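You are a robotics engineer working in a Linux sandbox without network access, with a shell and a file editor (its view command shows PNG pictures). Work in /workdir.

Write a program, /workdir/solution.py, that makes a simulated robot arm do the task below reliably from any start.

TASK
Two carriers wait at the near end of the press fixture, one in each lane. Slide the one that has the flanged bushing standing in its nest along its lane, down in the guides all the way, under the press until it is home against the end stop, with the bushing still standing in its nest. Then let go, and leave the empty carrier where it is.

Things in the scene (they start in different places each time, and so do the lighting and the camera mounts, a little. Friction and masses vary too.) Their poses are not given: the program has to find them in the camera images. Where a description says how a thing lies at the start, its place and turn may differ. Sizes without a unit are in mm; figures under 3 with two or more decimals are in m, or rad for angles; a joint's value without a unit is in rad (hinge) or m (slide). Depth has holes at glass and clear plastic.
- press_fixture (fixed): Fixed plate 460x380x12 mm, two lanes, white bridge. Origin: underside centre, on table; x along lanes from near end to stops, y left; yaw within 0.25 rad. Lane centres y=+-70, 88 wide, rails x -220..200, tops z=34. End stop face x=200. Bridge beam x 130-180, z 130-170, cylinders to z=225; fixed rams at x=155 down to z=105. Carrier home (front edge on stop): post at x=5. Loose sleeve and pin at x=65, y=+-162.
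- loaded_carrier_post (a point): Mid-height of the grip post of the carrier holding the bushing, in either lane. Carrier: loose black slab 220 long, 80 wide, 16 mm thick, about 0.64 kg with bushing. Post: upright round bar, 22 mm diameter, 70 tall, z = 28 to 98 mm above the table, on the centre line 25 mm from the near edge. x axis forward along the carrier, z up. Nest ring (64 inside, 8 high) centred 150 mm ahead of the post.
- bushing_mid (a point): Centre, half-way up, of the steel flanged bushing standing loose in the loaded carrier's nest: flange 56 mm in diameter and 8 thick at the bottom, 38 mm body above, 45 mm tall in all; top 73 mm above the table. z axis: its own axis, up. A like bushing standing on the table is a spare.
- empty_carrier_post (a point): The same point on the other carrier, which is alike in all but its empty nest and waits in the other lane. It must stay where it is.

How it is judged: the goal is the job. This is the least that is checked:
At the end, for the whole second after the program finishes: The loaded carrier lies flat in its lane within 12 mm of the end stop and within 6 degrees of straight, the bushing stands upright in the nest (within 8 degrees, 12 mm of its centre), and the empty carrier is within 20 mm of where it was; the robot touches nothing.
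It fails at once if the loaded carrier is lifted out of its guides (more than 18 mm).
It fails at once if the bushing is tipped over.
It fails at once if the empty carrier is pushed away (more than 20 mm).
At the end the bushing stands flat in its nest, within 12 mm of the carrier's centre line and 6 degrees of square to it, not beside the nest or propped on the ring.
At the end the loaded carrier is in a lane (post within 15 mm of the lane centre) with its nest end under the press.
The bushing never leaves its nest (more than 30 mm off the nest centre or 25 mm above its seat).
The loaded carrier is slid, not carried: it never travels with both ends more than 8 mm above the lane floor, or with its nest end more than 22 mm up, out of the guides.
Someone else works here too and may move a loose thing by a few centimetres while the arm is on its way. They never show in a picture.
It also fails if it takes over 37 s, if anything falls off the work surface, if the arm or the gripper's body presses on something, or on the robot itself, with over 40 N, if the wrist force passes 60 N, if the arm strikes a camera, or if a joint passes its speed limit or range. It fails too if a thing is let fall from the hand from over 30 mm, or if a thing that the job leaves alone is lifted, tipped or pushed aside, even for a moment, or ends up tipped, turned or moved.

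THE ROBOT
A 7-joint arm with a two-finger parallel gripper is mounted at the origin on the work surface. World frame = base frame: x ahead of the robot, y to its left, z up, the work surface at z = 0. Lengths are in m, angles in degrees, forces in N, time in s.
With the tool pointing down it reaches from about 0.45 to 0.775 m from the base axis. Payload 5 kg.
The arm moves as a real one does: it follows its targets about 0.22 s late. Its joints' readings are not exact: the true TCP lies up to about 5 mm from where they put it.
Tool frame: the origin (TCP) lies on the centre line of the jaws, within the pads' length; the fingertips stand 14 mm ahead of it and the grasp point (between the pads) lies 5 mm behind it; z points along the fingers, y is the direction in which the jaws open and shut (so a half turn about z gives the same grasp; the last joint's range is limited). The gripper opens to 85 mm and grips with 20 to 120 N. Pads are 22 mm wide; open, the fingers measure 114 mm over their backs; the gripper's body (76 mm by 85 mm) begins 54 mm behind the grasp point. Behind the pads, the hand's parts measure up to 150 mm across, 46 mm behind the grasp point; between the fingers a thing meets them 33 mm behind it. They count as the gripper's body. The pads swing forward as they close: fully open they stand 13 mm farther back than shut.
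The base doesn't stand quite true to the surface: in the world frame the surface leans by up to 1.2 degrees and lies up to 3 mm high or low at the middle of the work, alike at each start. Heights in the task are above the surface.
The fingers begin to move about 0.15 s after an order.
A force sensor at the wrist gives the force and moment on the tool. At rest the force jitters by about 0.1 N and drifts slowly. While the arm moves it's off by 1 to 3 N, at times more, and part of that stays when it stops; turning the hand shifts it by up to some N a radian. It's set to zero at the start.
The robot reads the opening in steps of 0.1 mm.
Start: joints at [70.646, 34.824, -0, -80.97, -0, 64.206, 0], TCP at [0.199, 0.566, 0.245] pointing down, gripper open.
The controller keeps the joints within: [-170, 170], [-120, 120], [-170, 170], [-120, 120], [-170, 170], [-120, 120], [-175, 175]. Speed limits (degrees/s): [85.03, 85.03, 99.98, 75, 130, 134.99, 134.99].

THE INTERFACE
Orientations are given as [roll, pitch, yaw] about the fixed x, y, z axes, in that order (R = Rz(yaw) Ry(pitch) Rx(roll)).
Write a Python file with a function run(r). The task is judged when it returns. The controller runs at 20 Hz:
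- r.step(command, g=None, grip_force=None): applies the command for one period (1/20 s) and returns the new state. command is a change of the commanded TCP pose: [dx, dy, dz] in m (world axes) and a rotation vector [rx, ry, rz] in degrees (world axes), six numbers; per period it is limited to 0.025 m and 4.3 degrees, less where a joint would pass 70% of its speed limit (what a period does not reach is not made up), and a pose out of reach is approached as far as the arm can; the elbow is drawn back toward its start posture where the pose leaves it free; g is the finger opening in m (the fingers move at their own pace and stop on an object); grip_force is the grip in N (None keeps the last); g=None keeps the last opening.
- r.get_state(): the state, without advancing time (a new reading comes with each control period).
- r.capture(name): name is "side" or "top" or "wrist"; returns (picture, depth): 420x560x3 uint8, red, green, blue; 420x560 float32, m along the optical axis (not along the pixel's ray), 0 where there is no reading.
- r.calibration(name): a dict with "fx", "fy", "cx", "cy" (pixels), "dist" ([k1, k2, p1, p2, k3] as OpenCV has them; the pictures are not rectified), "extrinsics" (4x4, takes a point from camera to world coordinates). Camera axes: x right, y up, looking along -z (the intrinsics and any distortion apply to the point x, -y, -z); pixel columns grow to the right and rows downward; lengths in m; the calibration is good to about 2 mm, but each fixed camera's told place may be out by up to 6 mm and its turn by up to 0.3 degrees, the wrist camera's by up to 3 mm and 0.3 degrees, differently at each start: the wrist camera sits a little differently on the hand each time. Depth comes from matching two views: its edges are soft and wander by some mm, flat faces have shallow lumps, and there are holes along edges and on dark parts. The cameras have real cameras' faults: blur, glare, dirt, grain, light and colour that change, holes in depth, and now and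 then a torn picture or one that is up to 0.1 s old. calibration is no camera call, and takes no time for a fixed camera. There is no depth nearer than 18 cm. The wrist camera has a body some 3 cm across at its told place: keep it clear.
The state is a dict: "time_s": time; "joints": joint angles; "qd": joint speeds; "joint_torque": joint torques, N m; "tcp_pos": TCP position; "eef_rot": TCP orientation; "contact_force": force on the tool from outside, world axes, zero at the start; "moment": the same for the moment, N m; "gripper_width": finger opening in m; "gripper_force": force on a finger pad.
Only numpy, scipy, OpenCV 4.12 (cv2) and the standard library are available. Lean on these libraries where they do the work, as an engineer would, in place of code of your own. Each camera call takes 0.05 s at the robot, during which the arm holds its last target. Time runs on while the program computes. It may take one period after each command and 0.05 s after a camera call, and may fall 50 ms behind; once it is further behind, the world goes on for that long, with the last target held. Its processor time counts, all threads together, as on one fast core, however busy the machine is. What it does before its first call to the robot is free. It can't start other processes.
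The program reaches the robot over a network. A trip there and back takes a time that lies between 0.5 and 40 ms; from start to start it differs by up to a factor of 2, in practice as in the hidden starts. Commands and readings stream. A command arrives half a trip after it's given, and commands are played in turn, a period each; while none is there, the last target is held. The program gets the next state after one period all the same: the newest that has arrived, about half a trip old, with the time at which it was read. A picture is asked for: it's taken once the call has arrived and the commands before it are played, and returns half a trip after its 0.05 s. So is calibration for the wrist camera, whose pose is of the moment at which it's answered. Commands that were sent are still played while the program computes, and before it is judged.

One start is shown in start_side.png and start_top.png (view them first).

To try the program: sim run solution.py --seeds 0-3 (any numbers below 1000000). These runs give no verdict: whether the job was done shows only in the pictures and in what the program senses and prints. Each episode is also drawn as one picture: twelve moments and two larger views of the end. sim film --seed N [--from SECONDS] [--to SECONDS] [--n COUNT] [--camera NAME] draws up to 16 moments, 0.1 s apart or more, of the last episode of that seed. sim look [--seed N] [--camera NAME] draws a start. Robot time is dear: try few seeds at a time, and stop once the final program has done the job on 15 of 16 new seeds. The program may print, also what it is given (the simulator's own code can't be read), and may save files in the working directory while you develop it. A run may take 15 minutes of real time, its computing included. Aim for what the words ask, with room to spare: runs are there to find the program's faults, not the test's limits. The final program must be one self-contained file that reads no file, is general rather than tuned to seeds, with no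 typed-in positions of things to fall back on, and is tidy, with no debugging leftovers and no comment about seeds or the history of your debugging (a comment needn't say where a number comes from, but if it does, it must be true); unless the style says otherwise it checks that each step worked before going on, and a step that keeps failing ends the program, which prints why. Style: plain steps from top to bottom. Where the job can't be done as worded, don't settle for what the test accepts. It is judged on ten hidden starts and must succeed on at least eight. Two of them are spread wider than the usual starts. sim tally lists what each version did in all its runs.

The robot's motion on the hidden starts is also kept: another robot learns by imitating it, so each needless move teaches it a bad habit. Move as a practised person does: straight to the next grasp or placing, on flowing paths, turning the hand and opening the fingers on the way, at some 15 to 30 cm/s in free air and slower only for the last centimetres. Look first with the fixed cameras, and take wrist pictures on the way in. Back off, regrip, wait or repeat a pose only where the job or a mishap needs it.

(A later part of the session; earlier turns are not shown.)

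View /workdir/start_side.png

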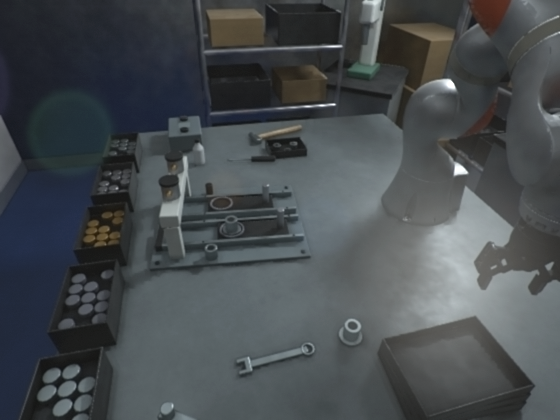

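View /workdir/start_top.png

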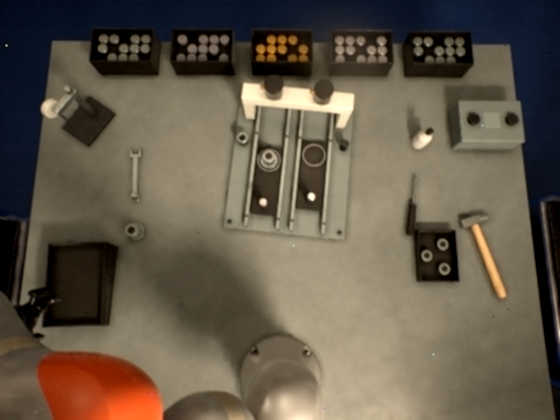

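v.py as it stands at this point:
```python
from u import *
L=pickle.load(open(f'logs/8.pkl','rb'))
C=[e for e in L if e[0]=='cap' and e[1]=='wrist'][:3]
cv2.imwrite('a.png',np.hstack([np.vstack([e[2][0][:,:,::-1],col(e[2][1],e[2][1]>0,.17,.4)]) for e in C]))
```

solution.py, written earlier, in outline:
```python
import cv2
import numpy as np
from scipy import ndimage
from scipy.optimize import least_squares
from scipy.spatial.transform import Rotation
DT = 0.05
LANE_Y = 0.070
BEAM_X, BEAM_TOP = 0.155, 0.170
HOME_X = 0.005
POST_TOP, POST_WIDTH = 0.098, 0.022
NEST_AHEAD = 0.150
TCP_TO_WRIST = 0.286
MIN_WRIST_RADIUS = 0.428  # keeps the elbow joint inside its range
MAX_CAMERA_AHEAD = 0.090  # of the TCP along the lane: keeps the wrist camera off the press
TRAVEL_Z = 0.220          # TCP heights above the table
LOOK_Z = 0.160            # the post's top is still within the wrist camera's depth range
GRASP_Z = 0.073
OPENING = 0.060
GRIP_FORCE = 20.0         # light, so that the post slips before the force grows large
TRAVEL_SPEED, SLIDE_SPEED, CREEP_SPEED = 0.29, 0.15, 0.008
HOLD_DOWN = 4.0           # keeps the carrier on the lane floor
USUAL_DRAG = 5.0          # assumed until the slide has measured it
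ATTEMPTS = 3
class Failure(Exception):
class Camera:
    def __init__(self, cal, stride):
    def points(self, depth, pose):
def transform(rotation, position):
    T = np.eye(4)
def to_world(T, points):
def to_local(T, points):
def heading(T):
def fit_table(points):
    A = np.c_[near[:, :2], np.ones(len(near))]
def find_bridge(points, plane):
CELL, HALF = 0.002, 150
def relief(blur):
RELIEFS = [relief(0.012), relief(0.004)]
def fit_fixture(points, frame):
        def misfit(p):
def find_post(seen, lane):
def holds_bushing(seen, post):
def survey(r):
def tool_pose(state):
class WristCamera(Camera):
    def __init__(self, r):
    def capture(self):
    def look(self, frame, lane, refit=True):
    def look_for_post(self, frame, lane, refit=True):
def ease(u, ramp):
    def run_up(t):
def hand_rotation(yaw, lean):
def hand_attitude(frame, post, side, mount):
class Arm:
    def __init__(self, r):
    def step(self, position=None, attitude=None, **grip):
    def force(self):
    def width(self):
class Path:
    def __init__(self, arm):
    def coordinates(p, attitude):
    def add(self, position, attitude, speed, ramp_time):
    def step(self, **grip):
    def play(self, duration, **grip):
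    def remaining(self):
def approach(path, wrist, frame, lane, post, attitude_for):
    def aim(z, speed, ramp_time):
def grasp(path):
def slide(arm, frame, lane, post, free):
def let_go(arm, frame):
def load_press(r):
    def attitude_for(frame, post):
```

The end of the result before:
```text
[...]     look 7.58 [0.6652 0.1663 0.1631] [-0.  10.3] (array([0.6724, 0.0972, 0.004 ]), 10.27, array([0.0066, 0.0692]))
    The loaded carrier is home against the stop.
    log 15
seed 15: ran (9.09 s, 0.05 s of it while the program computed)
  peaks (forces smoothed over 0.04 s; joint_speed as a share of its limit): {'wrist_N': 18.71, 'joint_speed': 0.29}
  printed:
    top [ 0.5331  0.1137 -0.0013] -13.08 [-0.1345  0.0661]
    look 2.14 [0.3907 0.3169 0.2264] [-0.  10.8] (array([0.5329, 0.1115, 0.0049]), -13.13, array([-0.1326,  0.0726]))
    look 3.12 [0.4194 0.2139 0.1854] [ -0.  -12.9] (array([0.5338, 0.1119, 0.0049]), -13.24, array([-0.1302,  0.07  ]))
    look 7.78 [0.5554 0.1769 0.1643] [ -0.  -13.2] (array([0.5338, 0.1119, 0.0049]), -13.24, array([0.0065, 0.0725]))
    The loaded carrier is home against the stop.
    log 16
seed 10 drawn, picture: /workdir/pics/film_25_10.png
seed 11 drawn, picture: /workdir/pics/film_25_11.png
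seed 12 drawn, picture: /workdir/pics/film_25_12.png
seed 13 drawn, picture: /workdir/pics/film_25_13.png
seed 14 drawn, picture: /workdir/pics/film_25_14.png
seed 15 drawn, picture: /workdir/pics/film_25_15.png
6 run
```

```bash
cd /workdir; cat > v.py <<'E'
import pickle
import solution as S
from solution import *
np.set_printoptions(precision=1,suppress=True,linewidth=200)
rms=[];ls=S.least_squares
def L2(*a,**k):
    f=ls(*a,**k);rms.append(np.sqrt(np.mean(f.fun**2)));return f
S.least_squares=L2
rng=np.random.default_rng(0)
for k in range(3,17):
    L=pickle.load(open(f'logs/{k}.pkl','rb'))
    class R:
        def calibration(s,n): return [e for e in L if e[0]=='cal' and e[1]==n][0][2]
        def capture(s,n): return L[1][2]
        def get_state(s): return L[0][3]
    fr,lane,post=survey(R());rt=rms[-1];W=WristCamera(R())
    c=R().calibration('top');s=to_local(fr,Camera(c,1).points(L[1][2][1],c['extrinsics']))
    npost=((np.hypot(*(s[:,:2]-post).T)<.022)&(abs(s[:,2]-.098)<.014)).sum()
    nb=[((np.hypot(s[:,0]-p[0]-.15,s[:,1]-p[1])<.025)&(abs(s[:,2]-.07)<.015)).sum() for p in (post,find_post(s,-lane))]
    e=[e for e in L if e[0]=='cap' and e[1]=='wrist' and e[3]['tcp_pos'][2]<.21][0]
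    P=W.points(e[2][1],tool_pose(e[3])@W.mount);F=fit_fixture(P,fr);rw=rms[-1];err=[]
    for i in range(20):
        G=fit_fixture(P,F@transform(Rotation.from_euler('z',rng.uniform(-1.5,1.5),degrees=True).as_matrix(),rng.uniform(-1,1,3)*[.02,.02,.015]))
        err.append(99 if G is None else 1000*np.linalg.norm(to_world(G,[*post,0])-to_world(F,[*post,0])))
    St=[e[3] for e in L if e[0]=='step'];g=[x['contact_force']@fr[:3,:3] for x in St if x['gripper_force']>10]
    print(k,f'rms top {rt*1e3:.1f} wrist {rw*1e3:.1f}',npost,nb,'basin',np.sort(err)[-2:],'Fy',np.abs(np.array(g)[:,1]).max().round(1),'Fzmin',np.array(g)[:,2].min().round(1),'J4',min(x['joints'][3] for x in St).round(1))
E
python v.py
```

```text
3 rms top 2.9 wrist 3.4 24 [np.int64(123), np.int64(0)] basin [0.7 0.8] Fy 3.2 Fzmin -2.0 J4 -116.3
4 rms top 3.2 wrist 3.4 21 [np.int64(93), np.int64(0)] basin [1.1 1.3] Fy 1.4 Fzmin 2.3 J4 -105.7
5 rms top 3.3 wrist 2.9 32 [np.int64(125), np.int64(0)] basin [0.8 1.2] Fy 1.5 Fzmin 0.8 J4 -107.3
6 rms top 3.2 wrist 3.3 33 [np.int64(131), np.int64(0)] basin [0.7 0.9] Fy 1.0 Fzmin 0.7 J4 -107.7
7 rms top 2.9 wrist 3.5 24 [np.int64(123), np.int64(0)] basin [99. 99.] Fy 0.9 Fzmin 2.6 J4 -101.9
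8 rms top 3.1 wrist 3.1 24 [np.int64(122), np.int64(0)] basin [1. 1.] Fy 2.6 Fzmin -0.2 J4 -111.6
9 rms top 3.4 wrist 3.2 28 [np.int64(113), np.int64(0)] basin [0.7 0.9] Fy 3.2 Fzmin 1.9 J4 -98.5
10 rms top 3.4 wrist 3.2 28 [np.int64(113), np.int64(0)] basin [1.  1.1] Fy 4.3 Fzmin -0.3 J4 -98.5
11 rms top 3.2 wrist 3.2 30 [np.int64(107), np.int64(0)] basin [1.1 1.1] Fy 1.3 Fzmin -0.6 J4 -96.0
12 rms top 3.2 wrist 3.0 24 [np.int64(127), np.int64(0)] basin [1.2 1.3] Fy 1.0 Fzmin 1.7 J4 -96.0
13 rms top 3.3 wrist 3.1 26 [np.int64(128), np.int64(0)] basin [0.8 1. ] Fy 2.5 Fzmin 4.1 J4 -102.7
14 rms top 3.1 wrist 3.2 24 [np.int64(135), np.int64(0)] basin [1.2 1.7] Fy 1.2 Fzmin 3.8 J4 -97.4
15 rms top 3.1 wrist 3.3 29 [np.int64(127), np.int64(0)] basin [0.8 0.8] Fy 1.0 Fzmin 2.9 J4 -95.3
16 rms top 3.1 wrist 3.0 34 [np.int64(107), np.int64(0)] basin [0.9 1.2] Fy 3.9 Fzmin 3.2 J4 -109.8
```

```bash
cd /workdir; sed -i 's/range(3,17)/(7,8,16)/; s/range(20)/range(60)/; s/np.sort(err)\[-2:\]/np.sort(err)[-12:]/' v.py; python v.py; sed -i 's/^rng=/S.RELIEFS=[relief(.012),relief(.007),relief(.004)]\nrng=/' v.py; python v.py
```

```text
7 rms top 2.9 wrist 3.5 24 [np.int64(123), np.int64(0)] basin [0.5 0.5 0.5 0.5 0.5 0.5 0.5 0.6 0.6 0.6 0.8 0.8] Fy 0.9 Fzmin 2.6 J4 -101.9
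8 rms top 3.1 wrist 3.1 24 [np.int64(122), np.int64(0)] basin [0.9 0.9 1.  1.  1.  1.  1.  1.  1.1 1.2 1.2 1.4] Fy 2.6 Fzmin -0.2 J4 -111.6
16 rms top 3.1 wrist 3.0 34 [np.int64(107), np.int64(0)] basin [0.6 0.6 0.6 0.6 0.6 0.7 0.7 0.7 0.7 0.8 0.9 1.2] Fy 3.9 Fzmin 3.2 J4 -109.8
7 rms top 3.0 wrist 3.6 24 [np.int64(124), np.int64(0)] basin [0.3 0.4 0.4 0.4 0.4 0.4 0.4 0.5 0.5 0.6 0.6 0.6] Fy 0.9 Fzmin 2.6 J4 -101.9
8 rms top 3.1 wrist 3.0 24 [np.int64(122), np.int64(0)] basin [0.5 0.5 0.5 0.5 0.5 0.5 0.5 0.5 0.6 0.6 0.6 0.7] Fy 2.6 Fzmin -0.2 J4 -111.6
16 rms top 3.0 wrist 3.1 33 [np.int64(107), np.int64(0)] basin [0.8 0.9 0.9 0.9 0.9 0.9 0.9 0.9 1.  1.  1.  1.2] Fy 3.9 Fzmin 3.2 J4 -109.8
```

```bash
cd /workdir; sed -i 's/^RELIEFS = .*/RELIEFS = [relief(blur) for blur in (0.012, 0.007, 0.004)]  # coarse to fine/' solution.py; sim run solution.py --seeds 100-107 | grep -v printed
```

```text
seed 100: ran (9.25 s, 0.05 s of it while the program computed)
  peaks (forces smoothed over 0.04 s; joint_speed as a share of its limit): {'wrist_N': 19.82, 'joint_speed': 0.38}
    The loaded carrier is home against the stop.
seed 101: ran (9.37 s, 0.07 s of it while the program computed)
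  peaks (forces smoothed over 0.04 s; joint_speed as a share of its limit): {'wrist_N': 21.01, 'joint_speed': 0.35}
    The loaded carrier is home against the stop.
seed 102: ran (9.86 s, 0.06 s of it while the program computed)
  peaks (forces smoothed over 0.04 s; joint_speed as a share of its limit): {'wrist_N': 17.2, 'joint_speed': 0.35}
    The loaded carrier is home against the stop.
seed 103: ran (9.47 s, 0.07 s of it while the program computed)
  peaks (forces smoothed over 0.04 s; joint_speed as a share of its limit): {'wrist_N': 23.32, 'joint_speed': 0.4}
    The loaded carrier is home against the stop.
seed 104: ran (9.03 s)
  peaks (forces smoothed over 0.04 s; joint_speed as a share of its limit): {'wrist_N': 20.94, 'joint_speed': 0.42}
    The loaded carrier is home against the stop.
seed 105: ran (9.47 s)
  peaks (forces smoothed over 0.04 s; joint_speed as a share of its limit): {'wrist_N': 21.19, 'joint_speed': 0.34}
    The loaded carrier is home against the stop.
seed 106: ran (9.32 s)
  peaks (forces smoothed over 0.04 s; joint_speed as a share of its limit): {'wrist_N': 21.03, 'joint_speed': 0.38}
    The loaded carrier is home against the stop.
seed 107: ran (8.93 s, 0.05 s of it while the program computed)
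  peaks (forces smoothed over 0.04 s; joint_speed as a share of its limit): {'wrist_N': 19.05, 'joint_speed': 0.42}
    The loaded carrier is home against the stop.
seed 100 drawn, picture: /workdir/pics/film_33_100.png
seed 101 drawn, picture: /workdir/pics/film_33_101.png
seed 102 drawn, picture: /workdir/pics/film_33_102.png
seed 103 drawn, picture: /workdir/pics/film_33_103.png
seed 104 drawn, picture: /workdir/pics/film_33_104.png
seed 105 drawn, picture: /workdir/pics/film_33_105.png
seed 106 drawn, picture: /workdir/pics/film_33_106.png
seed 107 drawn, picture: /workdir/pics/film_33_107.png
8 run
```

```bash
cd /workdir; sim run solution.py --seeds 108-115 | grep -v -e printed -e drawn; python - <<'E'
import cv2,glob,numpy as np
T=[]
for s in range(100,116):
    im=cv2.imread(glob.glob(f'pics/film_*_{s}.png')[0])
    t=np.hstack([cv2.resize(im[675:,:600],(300,225),interpolation=cv2.INTER_AREA),cv2.resize(im[450+55:450+185,900+60:900+220],(277,225),interpolation=cv2.INTER_CUBIC)])
    cv2.putText(t,str(s),(5,215),0,.7,(0,255,255),2);T.append(t)
T+=[T[0]*0]*2
cv2.imwrite('a.png',np.vstack([np.hstack(T[i:i+3]) for i in range(0,18,3)]))
E
sim tally; cat solution.py
```

View /workdir/a.png

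```text
seed 108: ran (9.44 s, 0.06 s of it while the program computed)
  peaks (forces smoothed over 0.04 s; joint_speed as a share of its limit): {'wrist_N': 21.75, 'joint_speed': 0.37}
    The loaded carrier is home against the stop.
seed 109: ran (8.75 s, 0.07 s of it while the program computed)
  peaks (forces smoothed over 0.04 s; joint_speed as a share of its limit): {'wrist_N': 21.66, 'joint_speed': 0.31}
    The loaded carrier is home against the stop.
seed 110: ran (9.33 s)
  peaks (forces smoothed over 0.04 s; joint_speed as a share of its limit): {'wrist_N': 23.43, 'joint_speed': 0.44}
    The loaded carrier is home against the stop.
seed 111: ran (9.51 s, 0.06 s of it while the program computed)
  peaks (forces smoothed over 0.04 s; joint_speed as a share of its limit): {'wrist_N': 21.81, 'joint_speed': 0.37}
    The loaded carrier is home against the stop.
seed 112: ran (9.29 s, 0.06 s of it while the program computed)
  peaks (forces smoothed over 0.04 s; joint_speed as a share of its limit): {'wrist_N': 19.17, 'joint_speed': 0.41}
    The loaded carrier is home against the stop.
seed 113: ran (9.58 s)
  peaks (forces smoothed over 0.04 s; joint_speed as a share of its limit): {'wrist_N': 22.98, 'joint_speed': 0.39}
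    The loaded carrier is home against the stop.
seed 114: ran (9.25 s, 0.05 s of it while the program computed)
  peaks (forces smoothed over 0.04 s; joint_speed as a share of its limit): {'wrist_N': 18.79, 'joint_speed': 0.39}
    The loaded carrier is home against the stop.
seed 115: ran (9.57 s, 0.05 s of it while the program computed)
  peaks (forces smoothed over 0.04 s; joint_speed as a share of its limit): {'wrist_N': 22.58, 'joint_speed': 0.36}
    The loaded carrier is home against the stop.
8 run
version 1, probe.py: 8 runs, on seeds 0-7; peak wrist force 0 N, highest fall 0 mm, largest shift of a thing to be left alone 0 mm
version 2, dev.py: 3 runs, on seeds 0-2; peak wrist force 52 N, highest fall 0 mm, largest shift of a thing to be left alone 0 mm
version 3, dev.py: 4 runs, on seeds 3-6; peak wrist force 23 N, highest fall 0 mm, largest shift of a thing to be left alone 0 mm
version 4, t1.py: 1 runs, on seeds 6; peak wrist force 14 N, highest fall 0 mm, largest shift of a thing to be left alone 0 mm
version 5, t2.py: 1 runs, on seeds 8; peak wrist force 20 N, highest fall 0 mm, largest shift of a thing to be left alone 0 mm
version 6, t3.py: 1 runs, on seeds 9; peak wrist force 37 N, highest fall 0 mm, largest shift of a thing to be left alone 0 mm
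version 7, t4.py: 1 runs, on seeds 9; peak wrist force 39 N, highest fall 0 mm, largest shift of a thing to be left alone 0 mm
version 8, dev.py: 6 runs, on seeds 10-15; peak wrist force 22 N, highest fall 0 mm, largest shift of a thing to be left alone 0 mm
version 9, solution.py as it stands: 16 runs, on seeds 100-115; peak wrist force 23 N, highest fall 0 mm, largest shift of a thing to be left alone 0 mm
"""Slide the carrier that holds the bushing along its lane, home under the press.

The top camera finds the fixture and the loaded lane. The wrist camera places the
grip post on the way in. The hand takes the post, slides it along the lane, feels
for the end stop and lets go. Lengths are in m, angles in rad, forces in N.
"""
import cv2
import numpy as np
from scipy import ndimage
from scipy.optimize import least_squares
from scipy.spatial.transform import Rotation

DT = 0.05

# The fixture and the carrier, in the fixture's frame.
LANE_Y = 0.070
BEAM_X, BEAM_TOP = 0.155, 0.170
HOME_X = 0.005
POST_TOP, POST_WIDTH = 0.098, 0.022
NEST_AHEAD = 0.150

# The arm and the hand.
TCP_TO_WRIST = 0.286
MIN_WRIST_RADIUS = 0.428  # keeps the elbow joint inside its range
MAX_CAMERA_AHEAD = 0.090  # of the TCP along the lane: keeps the wrist camera off the press
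TRAVEL_Z = 0.220          # TCP heights above the table
LOOK_Z = 0.160            # the post's top is still within the wrist camera's depth range
GRASP_Z = 0.073
OPENING = 0.060
GRIP_FORCE = 20.0         # light, so that the post slips before the force grows large

TRAVEL_SPEED, SLIDE_SPEED, CREEP_SPEED = 0.29, 0.15, 0.008
HOLD_DOWN = 4.0           # keeps the carrier on the lane floor
USUAL_DRAG = 5.0          # assumed until the slide has measured it
ATTEMPTS = 3


class Failure(Exception):
    """A step did not work and cannot be put right."""


# ---------------------------------------------------------------- seeing

class Camera:
    """Turns depth pictures into points."""

    def __init__(self, cal, stride):
        self.stride = stride
        v, u = np.mgrid[0:420:stride, 0:560:stride]
        K = np.array([[cal["fx"], 0, cal["cx"]], [0, cal["fy"], cal["cy"]], [0, 0, 1]])
        pixels = np.dstack([u, v]).reshape(-1, 1, 2).astype(float)
        xy = cv2.undistortPoints(pixels, K, np.array(cal["dist"]))[:, 0]
        self.rays = np.c_[xy[:, 0], -xy[:, 1], -np.ones(len(xy))]

    def points(self, depth, pose):
        d = depth[::self.stride, ::self.stride].ravel()
        return to_world(pose, self.rays[d > 0] * d[d > 0, None])


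def transform(rotation, position):
    T = np.eye(4)
    T[:3, :3], T[:3, 3] = rotation, position
    return T


def to_world(T, points):
    return np.asarray(points) @ T[:3, :3].T + T[:3, 3]


def to_local(T, points):
    return (points - T[:3, 3]) @ T[:3, :3]


def heading(T):
    return np.arctan2(T[1, 0], T[0, 0])


def fit_table(points):
    """The table as z = a x + b y + c."""
    near = points[(np.abs(points[:, 2]) < 0.03) & (points[:, 0] > 0.15)
                  & (np.hypot(points[:, 0], points[:, 1]) < 0.9)][::11]
    if len(near) < 500:
        return None
    A = np.c_[near[:, :2], np.ones(len(near))]
    keep = np.ones(len(near), bool)
    for band in (0.012, 0.008, 0.005, 0.004, 0.004):
        plane = np.linalg.lstsq(A[keep], near[keep, 2], rcond=None)[0]
        keep = np.abs(A @ plane - near[:, 2]) < band
    return plane


def find_bridge(points, plane):
    """A rough fixture frame from the one long bar at the height of the beam."""
    height = points[:, 2] - points[:, :2] @ plane[:2] - plane[2]
    level = points[(np.abs(height - BEAM_TOP) < 0.008) & (points[:, 0] > 0.3)
                   & (np.abs(points[:, :2]) < 1.2).all(1), :2]
    cells = tuple(((level + 1.2) / 0.01).astype(int).T)
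    grid = np.zeros((241, 241), bool)
    grid[cells] = True
    labels = ndimage.label(ndimage.binary_dilation(grid))[0][cells]
    for label in np.flatnonzero(np.bincount(labels) > 300):
        bar = level[labels == label]
        variance, axes = np.linalg.eigh(np.cov(bar.T))
        width, length = np.sqrt(12 * variance)
        if width < 0.08 and 0.26 < length < 0.42:
            ahead = axes[:, 0] * np.sign(axes[0, 0])
            origin = bar.mean(0) - BEAM_X * ahead
            x = np.r_[ahead, plane[:2] @ ahead]
            z = np.r_[-plane[:2], 1.0]
            x, z = x / np.linalg.norm(x), z / np.linalg.norm(z)
            return transform(np.c_[x, np.cross(z, x), z], np.r_[origin, plane @ np.r_[origin, 1]])
    return None


CELL, HALF = 0.002, 150


def relief(blur):
    """Height map of the plate and its rails, softened as depth pictures are."""
    x, y = np.mgrid[-HALF:HALF + 1, -HALF:HALF + 1] * CELL
    height = 0.012 * ((np.abs(x) < 0.231) & (np.abs(y) < 0.191))
    beside = np.abs(np.abs(y) - LANE_Y)
    height[(beside > 0.043) & (beside < 0.055) & (x > -0.221) & (x < 0.201)] = 0.034
    return ndimage.gaussian_filter(height, blur / CELL)


RELIEFS = [relief(blur) for blur in (0.012, 0.007, 0.004)]  # coarse to fine


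def fit_fixture(points, frame):
    """Shifts and turns the frame until plate and rails match the points; None if they don't."""
    for model in RELIEFS:
        seen = to_local(frame, points)
        x, y, z = seen.T
        in_lane = (np.abs(np.abs(y) - LANE_Y) < 0.043) & (x > -0.212)
        at_loose_parts = (np.abs(x - 0.065) < 0.04) & (np.abs(y) > 0.13)
        seen = seen[(x > -0.27) & (x < 0.12) & (np.abs(y) < 0.23) & (np.abs(z - 0.01) < 0.04)
                    & ~in_lane & ~at_loose_parts]
        if len(seen) < 1000:
            return None
        x, y, z = seen[::max(1, len(seen) // 2500)].T

        def misfit(p):
            c, s = np.cos(p[3]), np.sin(p[3])
            uv = np.array([[c, s], [-s, c]]) @ [x - p[0], y - p[1]]
            return ndimage.map_coordinates(model, uv / CELL + HALF, order=1) + p[2] - z

        fit = least_squares(misfit, np.zeros(4), loss="soft_l1", f_scale=0.003, method="dogbox",
                            x_scale=[1, 1, 1, 5], ftol=1e-4, max_nfev=8)
        frame = frame @ transform(Rotation.from_euler("z", fit.x[3]).as_matrix(), fit.x[:3])
    return frame if np.sqrt(np.mean(fit.fun ** 2)) < 0.005 else None


def find_post(seen, lane):
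    """The post's x, y in the fixture frame, from the points on its top."""
    top = seen[(np.abs(seen[:, 1] - lane) < 0.025) & (seen[:, 0] > -0.26) & (seen[:, 0] < 0.03)
               & (np.abs(seen[:, 2] - POST_TOP) < 0.014)]
    if len(top) < 6:
        return None
    top = top[np.linalg.norm(top[:, :2] - np.median(top[:, :2], 0), axis=1) < POST_WIDTH]
    if len(top) < 6:
        return None
    return top[top[:, 2] > np.percentile(top[:, 2], 80) - 0.004, :2].mean(0)


def holds_bushing(seen, post):
    nest = seen[np.hypot(seen[:, 0] - post[0] - NEST_AHEAD, seen[:, 1] - post[1]) < 0.025]
    return np.count_nonzero(np.abs(nest[:, 2] - 0.070) < 0.015) > 25


def survey(r):
    """The fixture's frame, the loaded lane and its post, from the top camera."""
    cal = r.calibration("top")
    camera = Camera(cal, 1)
    for _ in range(5):
        points = camera.points(r.capture("top")[1], np.array(cal["extrinsics"]))
        plane = fit_table(points)
        frame = None if plane is None else find_bridge(points, plane)
        frame = None if frame is None else fit_fixture(points, frame)
        if frame is None:
            continue
        seen = to_local(frame, points)
        posts = {lane: find_post(seen, lane) for lane in (LANE_Y, -LANE_Y)}
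        loaded = [lane for lane, post in posts.items() if post is not None and holds_bushing(seen, post)]
        if len(loaded) == 1:
            return frame, loaded[0], posts[loaded[0]]
    raise Failure("the top camera shows no fixture with one loaded carrier")


def tool_pose(state):
    return transform(Rotation.from_euler("xyz", state["eef_rot"], degrees=True).as_matrix(), state["tcp_pos"])


class WristCamera(Camera):
    """To be set up while the arm is at rest."""

    def __init__(self, r):
        cal = r.calibration("wrist")
        super().__init__(cal, 2)
        self.r = r
        self.mount = np.linalg.inv(tool_pose(r.get_state())) @ np.array(cal["extrinsics"])

    def capture(self):
        """World points, placed by the hand's pose at the start of the exposure."""
        before = self.r.get_state()
        depth = self.r.capture("wrist")[1]
        after = self.r.get_state()
        share = 1 - DT / max(after["time_s"] - before["time_s"], DT)
        pose = tool_pose(before)
        change = np.linalg.inv(pose) @ tool_pose(after)
        turn = Rotation.from_rotvec(share * Rotation.from_matrix(change[:3, :3]).as_rotvec())
        return self.points(depth, pose @ transform(turn.as_matrix(), share * change[:3, 3]) @ self.mount)

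    def look(self, frame, lane, refit=True):
        """The fixture's frame and the post in it, from one picture; None for what it doesn't show."""
        points = self.capture()
        if refit:
            frame = fit_fixture(points, frame)
        return frame, None if frame is None else find_post(to_local(frame, points), lane)

    def look_for_post(self, frame, lane, refit=True):
        for _ in range(5):
            fitted, post = self.look(frame, lane, refit)
            if post is not None:
                return fitted, post
        raise Failure("the wrist camera does not show the post")


# ---------------------------------------------------------------- moving

def ease(u, ramp):
    """Goes from 0 to 1 as u does: smooth ramps of the given share, steady speed between."""
    def run_up(t):
        return (t - ramp / np.pi * np.sin(np.pi * t / ramp)) / 2 if t < ramp else t - ramp / 2
    u = min(max(u, 0.0), 1.0)
    return run_up(u) / (1 - ramp) if u < 0.5 else 1 - run_up(1 - u) / (1 - ramp)


def hand_rotation(yaw, lean):
    """Fingers down, the camera toward yaw, and the wrist leaning that way too."""
    return Rotation.from_euler("xyz", [np.pi, lean, yaw])


def hand_attitude(frame, post, side, mount):
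    """Yaw and lean for the grasp: upright and square to the lane where the arm's reach allows.

    For a post too near the base the wrist leans outward. That brings the camera nearer to
    the press, so for a large lean the hand also turns about the round post, to the given side.
    """
    place = to_world(frame, [*post, GRASP_Z])[:2]
    for lean in np.radians(np.arange(0, 25, 0.5)):
        camera_ahead = hand_rotation(0, lean).apply(mount[:3, 3])[0]
        yaw = heading(frame) + side * np.arccos(min(1.0, MAX_CAMERA_AHEAD / camera_ahead))
        wrist = place + TCP_TO_WRIST * np.sin(lean) * np.array([np.cos(yaw), np.sin(yaw)])
        if np.linalg.norm(wrist) >= MIN_WRIST_RADIUS:
            return yaw, lean
    raise Failure("the post is too near the arm's base")


class Arm:
    """Keeps the commanded pose, so that moves can be given as absolute targets."""

    def __init__(self, r):
        self.r = r
        self.state = r.get_state()
        self.position = np.array(self.state["tcp_pos"])
        _, self.lean, self.yaw = np.radians(self.state["eef_rot"])

    def step(self, position=None, attitude=None, **grip):
        position = self.position if position is None else position
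        yaw, lean = (self.yaw, self.lean) if attitude is None else attitude
        turn = hand_rotation(yaw, lean) * hand_rotation(self.yaw, self.lean).inv()
        self.state = self.r.step(np.r_[position - self.position, turn.as_rotvec(degrees=True)], **grip)
        self.position, self.yaw, self.lean = np.array(position), yaw, lean

    @property
    def force(self):
        return np.array(self.state["contact_force"])

    @property
    def width(self):
        return self.state["gripper_width"]


class Path:
    """Smooth strokes that overlap and add up, in cylinder coordinates about the arm's base."""

    def __init__(self, arm):
        self.arm, self.time, self.strokes = arm, 0.0, []
        self.start = self.goal = self.coordinates(arm.position, (arm.yaw, arm.lean))

    @staticmethod
    def coordinates(p, attitude):
        return np.array([np.hypot(p[0], p[1]), np.arctan2(p[1], p[0]), p[2], *attitude])

    def add(self, position, attitude, speed, ramp_time):
        """Starts a stroke from the last goal to a new one and returns its duration."""
        goal = self.coordinates(position, attitude)
        change = goal - self.goal
        length = np.linalg.norm(change[:3] * [1, (goal[0] + self.goal[0]) / 2, 1])
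        duration = ramp_time + max(length / speed, np.abs(change[3:]).max() / 0.7, ramp_time)
        self.strokes.append((change, self.time, duration, ramp_time / duration))
        self.goal = goal
        return duration

    def step(self, **grip):
        self.time += DT
        radius, bearing, z, *attitude = self.start + sum(
            change * ease((self.time - begin) / duration, ramp) for change, begin, duration, ramp in self.strokes)
        self.arm.step(np.array([radius * np.cos(bearing), radius * np.sin(bearing), z]), attitude, **grip)

    def play(self, duration, **grip):
        for _ in range(round(duration / DT)):
            self.step(**grip)

    @property
    def remaining(self):
        return max(begin + duration for _, begin, duration, _ in self.strokes) - self.time


# ---------------------------------------------------------------- the steps of the job

def approach(path, wrist, frame, lane, post, attitude_for):
    """Swings over the post and curves down toward it, taking two wrist pictures on the way.

    A picture may be a little old, so each is trusted only across the hand's motion: the one
    in level flight for the fixture's height, the one going down for its place on the table.
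    Returns the corrected frame and post, with the path still under way to the grasp.
    """
    def aim(z, speed, ramp_time):
        return path.add(to_world(frame, [*post, z]), attitude_for(frame, post), speed, ramp_time)

    path.play(aim(TRAVEL_Z, TRAVEL_SPEED, 0.6) - 0.75, g=OPENING)
    level_frame, level_post = wrist.look(frame, lane)
    if level_frame is not None:
        frame = frame.copy()
        frame[2, 3] = level_frame[2, 3]
    if level_post is not None:  # a finger may hide it from here
        post = level_post
    aim(TRAVEL_Z, 0.15, 0.3)
    path.play(0.3)

    aim(GRASP_Z, 0.17, 0.45)
    while to_local(frame, path.arm.position)[2] > LOOK_Z:
        path.step()
    frame, post = wrist.look_for_post(frame, lane)
    if level_frame is not None:
        frame[2, 3] = level_frame[2, 3]
    aim(GRASP_Z, 0.10, 0.25)
    return frame, post


def grasp(path):
    """Ends the way down and closes on the post. Returns the unloaded force reading, or None."""
    arm = path.arm
    free = arm.force
    while path.remaining > 0.05:
        path.step()
        if np.linalg.norm(arm.force - free) > 10:
            print("The hand met something on the way down.")
            arm.step(np.array(arm.state["tcp_pos"]))
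            return None
    for _ in range(20):
        if arm.width > POST_WIDTH + 0.012:
            free = arm.force
        path.step(g=0.0, grip_force=GRIP_FORCE)
        if arm.state["gripper_force"] > 0.7 * GRIP_FORCE or arm.width < POST_WIDTH / 2:
            break
    if abs(arm.width - POST_WIDTH) > 0.003:
        print(f"The fingers closed to {arm.width * 1000:.1f} mm, not on the post.")
        return None
    return free


def slide(arm, frame, lane, post, free):
    """Slides the held carrier up the lane, yielding to floor and rails. True once it is stopped."""
    start = to_local(frame, arm.position)
    travel = HOME_X - post[0]
    duration = 0.4 + max(travel / SLIDE_SPEED, 0.4)
    stroke = max(travel - 0.003 - CREEP_SPEED * duration, 0.0)  # only the creep is left at the stop
    give = np.zeros(3)
    targets, drags = [0.0] * 8, [USUAL_DRAG] * 12
    for time in np.arange(DT, duration + 4.0, DT):
        progress = ease(time / duration, 0.4 / duration)
        targets.append(stroke * progress + CREEP_SPEED * time)
        arm.step(to_world(frame, start + [targets[-1], (lane - post[1]) * progress, 0] + give))

        force = (arm.force - free) @ frame[:3, :3]
        give[1] += 0.0002 * DT * np.clip(force[1] - np.clip(force[1], -1.5, 1.5), -20, 20)
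        give[2] += 0.00012 * DT * np.clip(force[2] - HOLD_DOWN, -20, 20)

        drag = -force[0]
        moved = to_local(frame, np.array(arm.state["tcp_pos"]))[0] - start[0]
        rise = 3.5 if travel - moved < 0.006 else 12.0
        if drag > min(np.median(drags[-12:]) + rise, 20.0):
            # The target runs ahead of the arm: take it back, or the push would go on growing.
            lead = targets[-1] - max(moved, targets[-9])
            arm.step(arm.position - lead * frame[:3, 0])
            return True
        if moved > travel + 0.012 or arm.width < POST_WIDTH - 0.004:
            break
        drags.append(drag)
    print("The post slipped, or no stop was felt.")
    return False


def let_go(arm, frame):
    """Opens the fingers and lifts the hand clear of the post."""
    for _ in range(20):
        arm.step(g=OPENING)
        if arm.width > POST_WIDTH + 0.004:
            break
    else:
        raise Failure("the fingers do not open")
    path = Path(arm)
    above = to_world(frame, [*to_local(frame, arm.position)[:2], LOOK_Z])
    path.play(path.add(above, (arm.yaw, arm.lean), 0.2, 0.35) + 0.2)


def load_press(r):
    frame, lane, post = survey(r)
    wrist = WristCamera(r)
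    arm = Arm(r)
    side = 1.0 if lane > to_local(frame, np.zeros(3))[1] else -1.0

    def attitude_for(frame, post):
        return hand_attitude(frame, post, side, wrist.mount)

    path = Path(arm)
    frame, post = approach(path, wrist, frame, lane, post, attitude_for)
    for attempt in range(ATTEMPTS):
        if attempt > 0:
            path = Path(arm)
            attitude = attitude_for(frame, post)
            path.play(path.add(to_world(frame, [*post, LOOK_Z]), attitude, 0.2, 0.3) - 0.3)
            path.add(to_world(frame, [*post, GRASP_Z]), attitude, 0.15, 0.4)

        free = grasp(path)
        stopped = free is not None and slide(arm, frame, lane, post, free)
        let_go(arm, frame)

        _, post = wrist.look_for_post(frame, lane, refit=False)
        if stopped and post[0] > HOME_X - 0.005:
            print("The loaded carrier is home against the stop.")
            return
        print(f"The carrier is seen {(HOME_X - post[0]) * 1000:.0f} mm from home.")
    raise Failure(f"the carrier is not home after {ATTEMPTS} attempts")


def run(r):
    try:
        load_press(r)
    except Failure as why:
        print(f"Stopped: {why}.")
```

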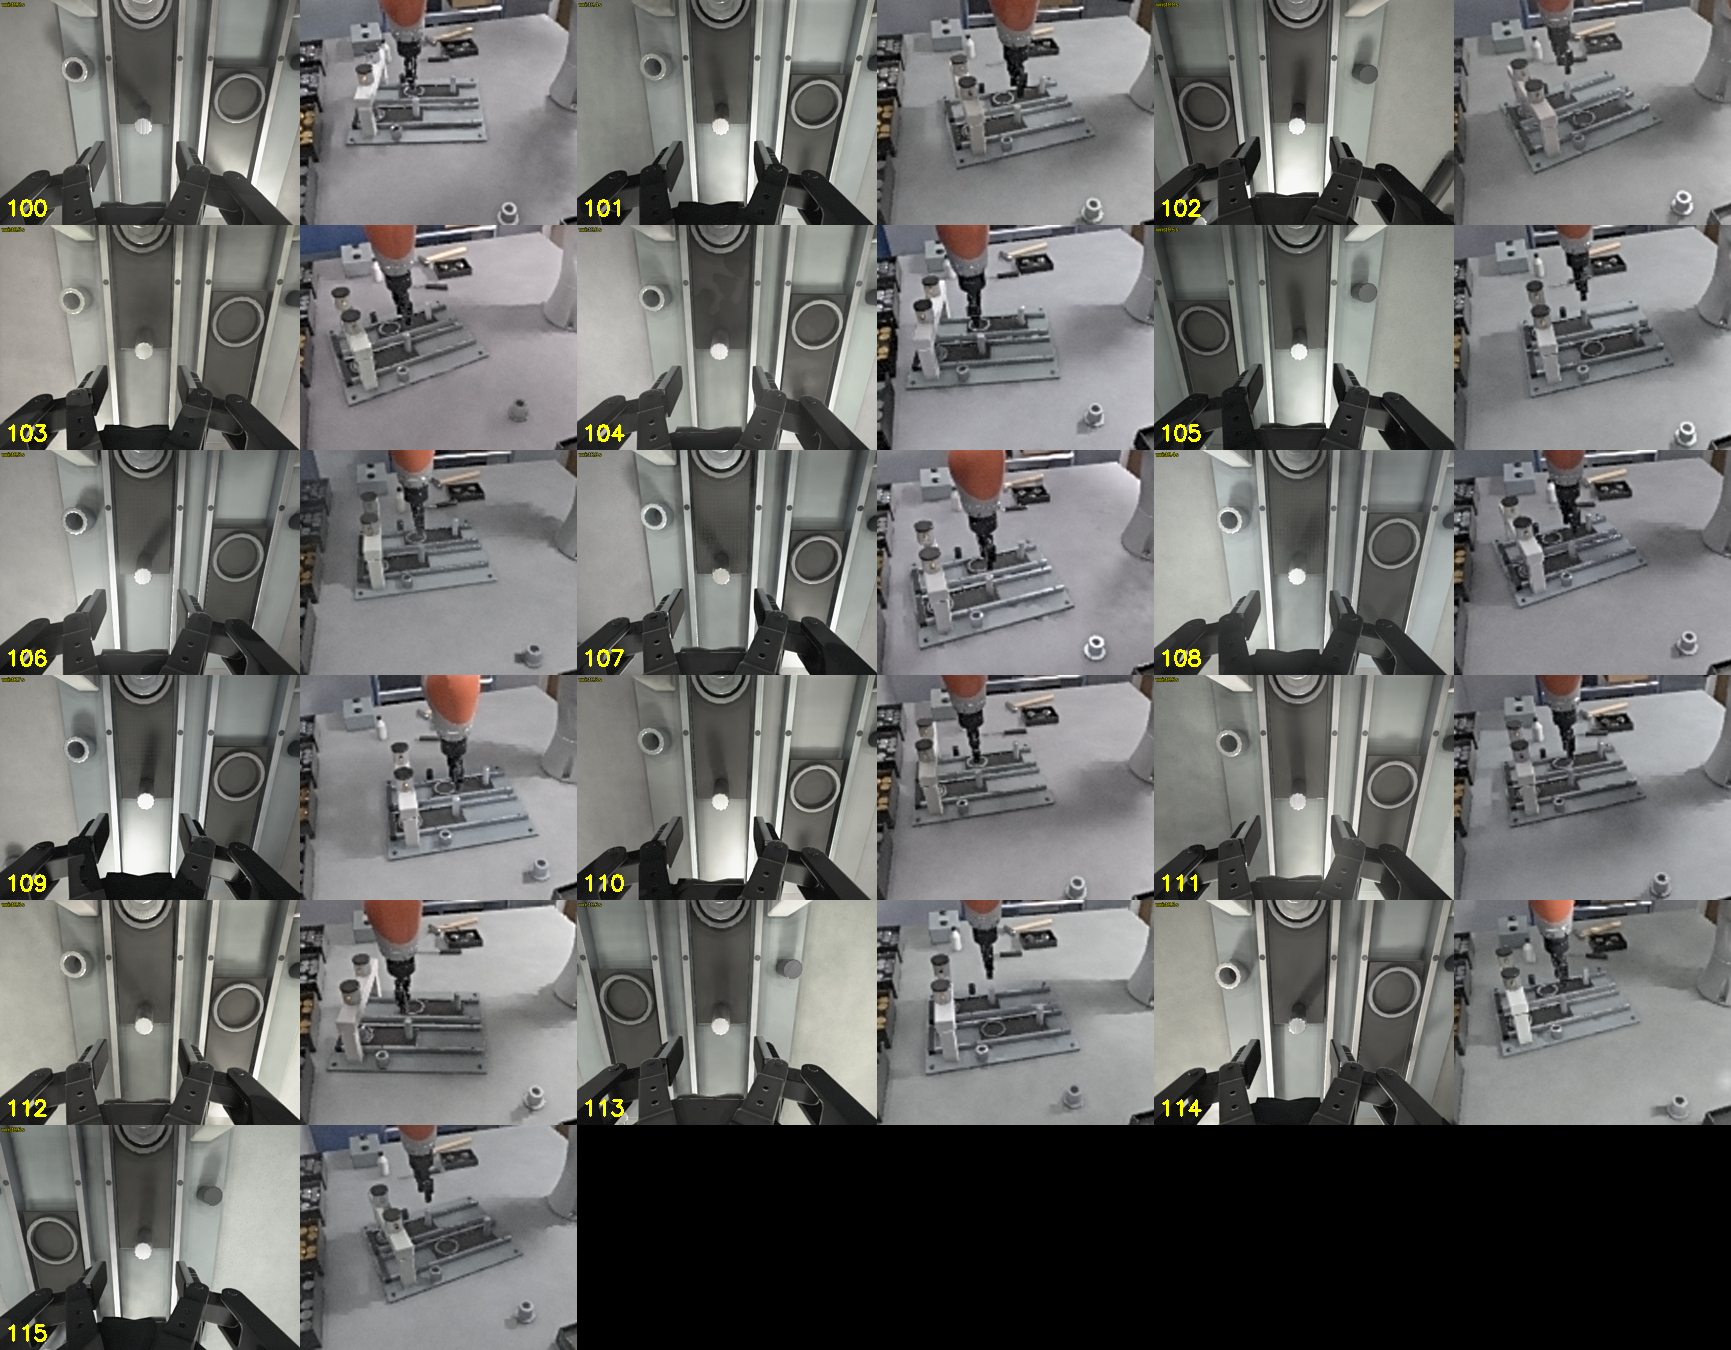

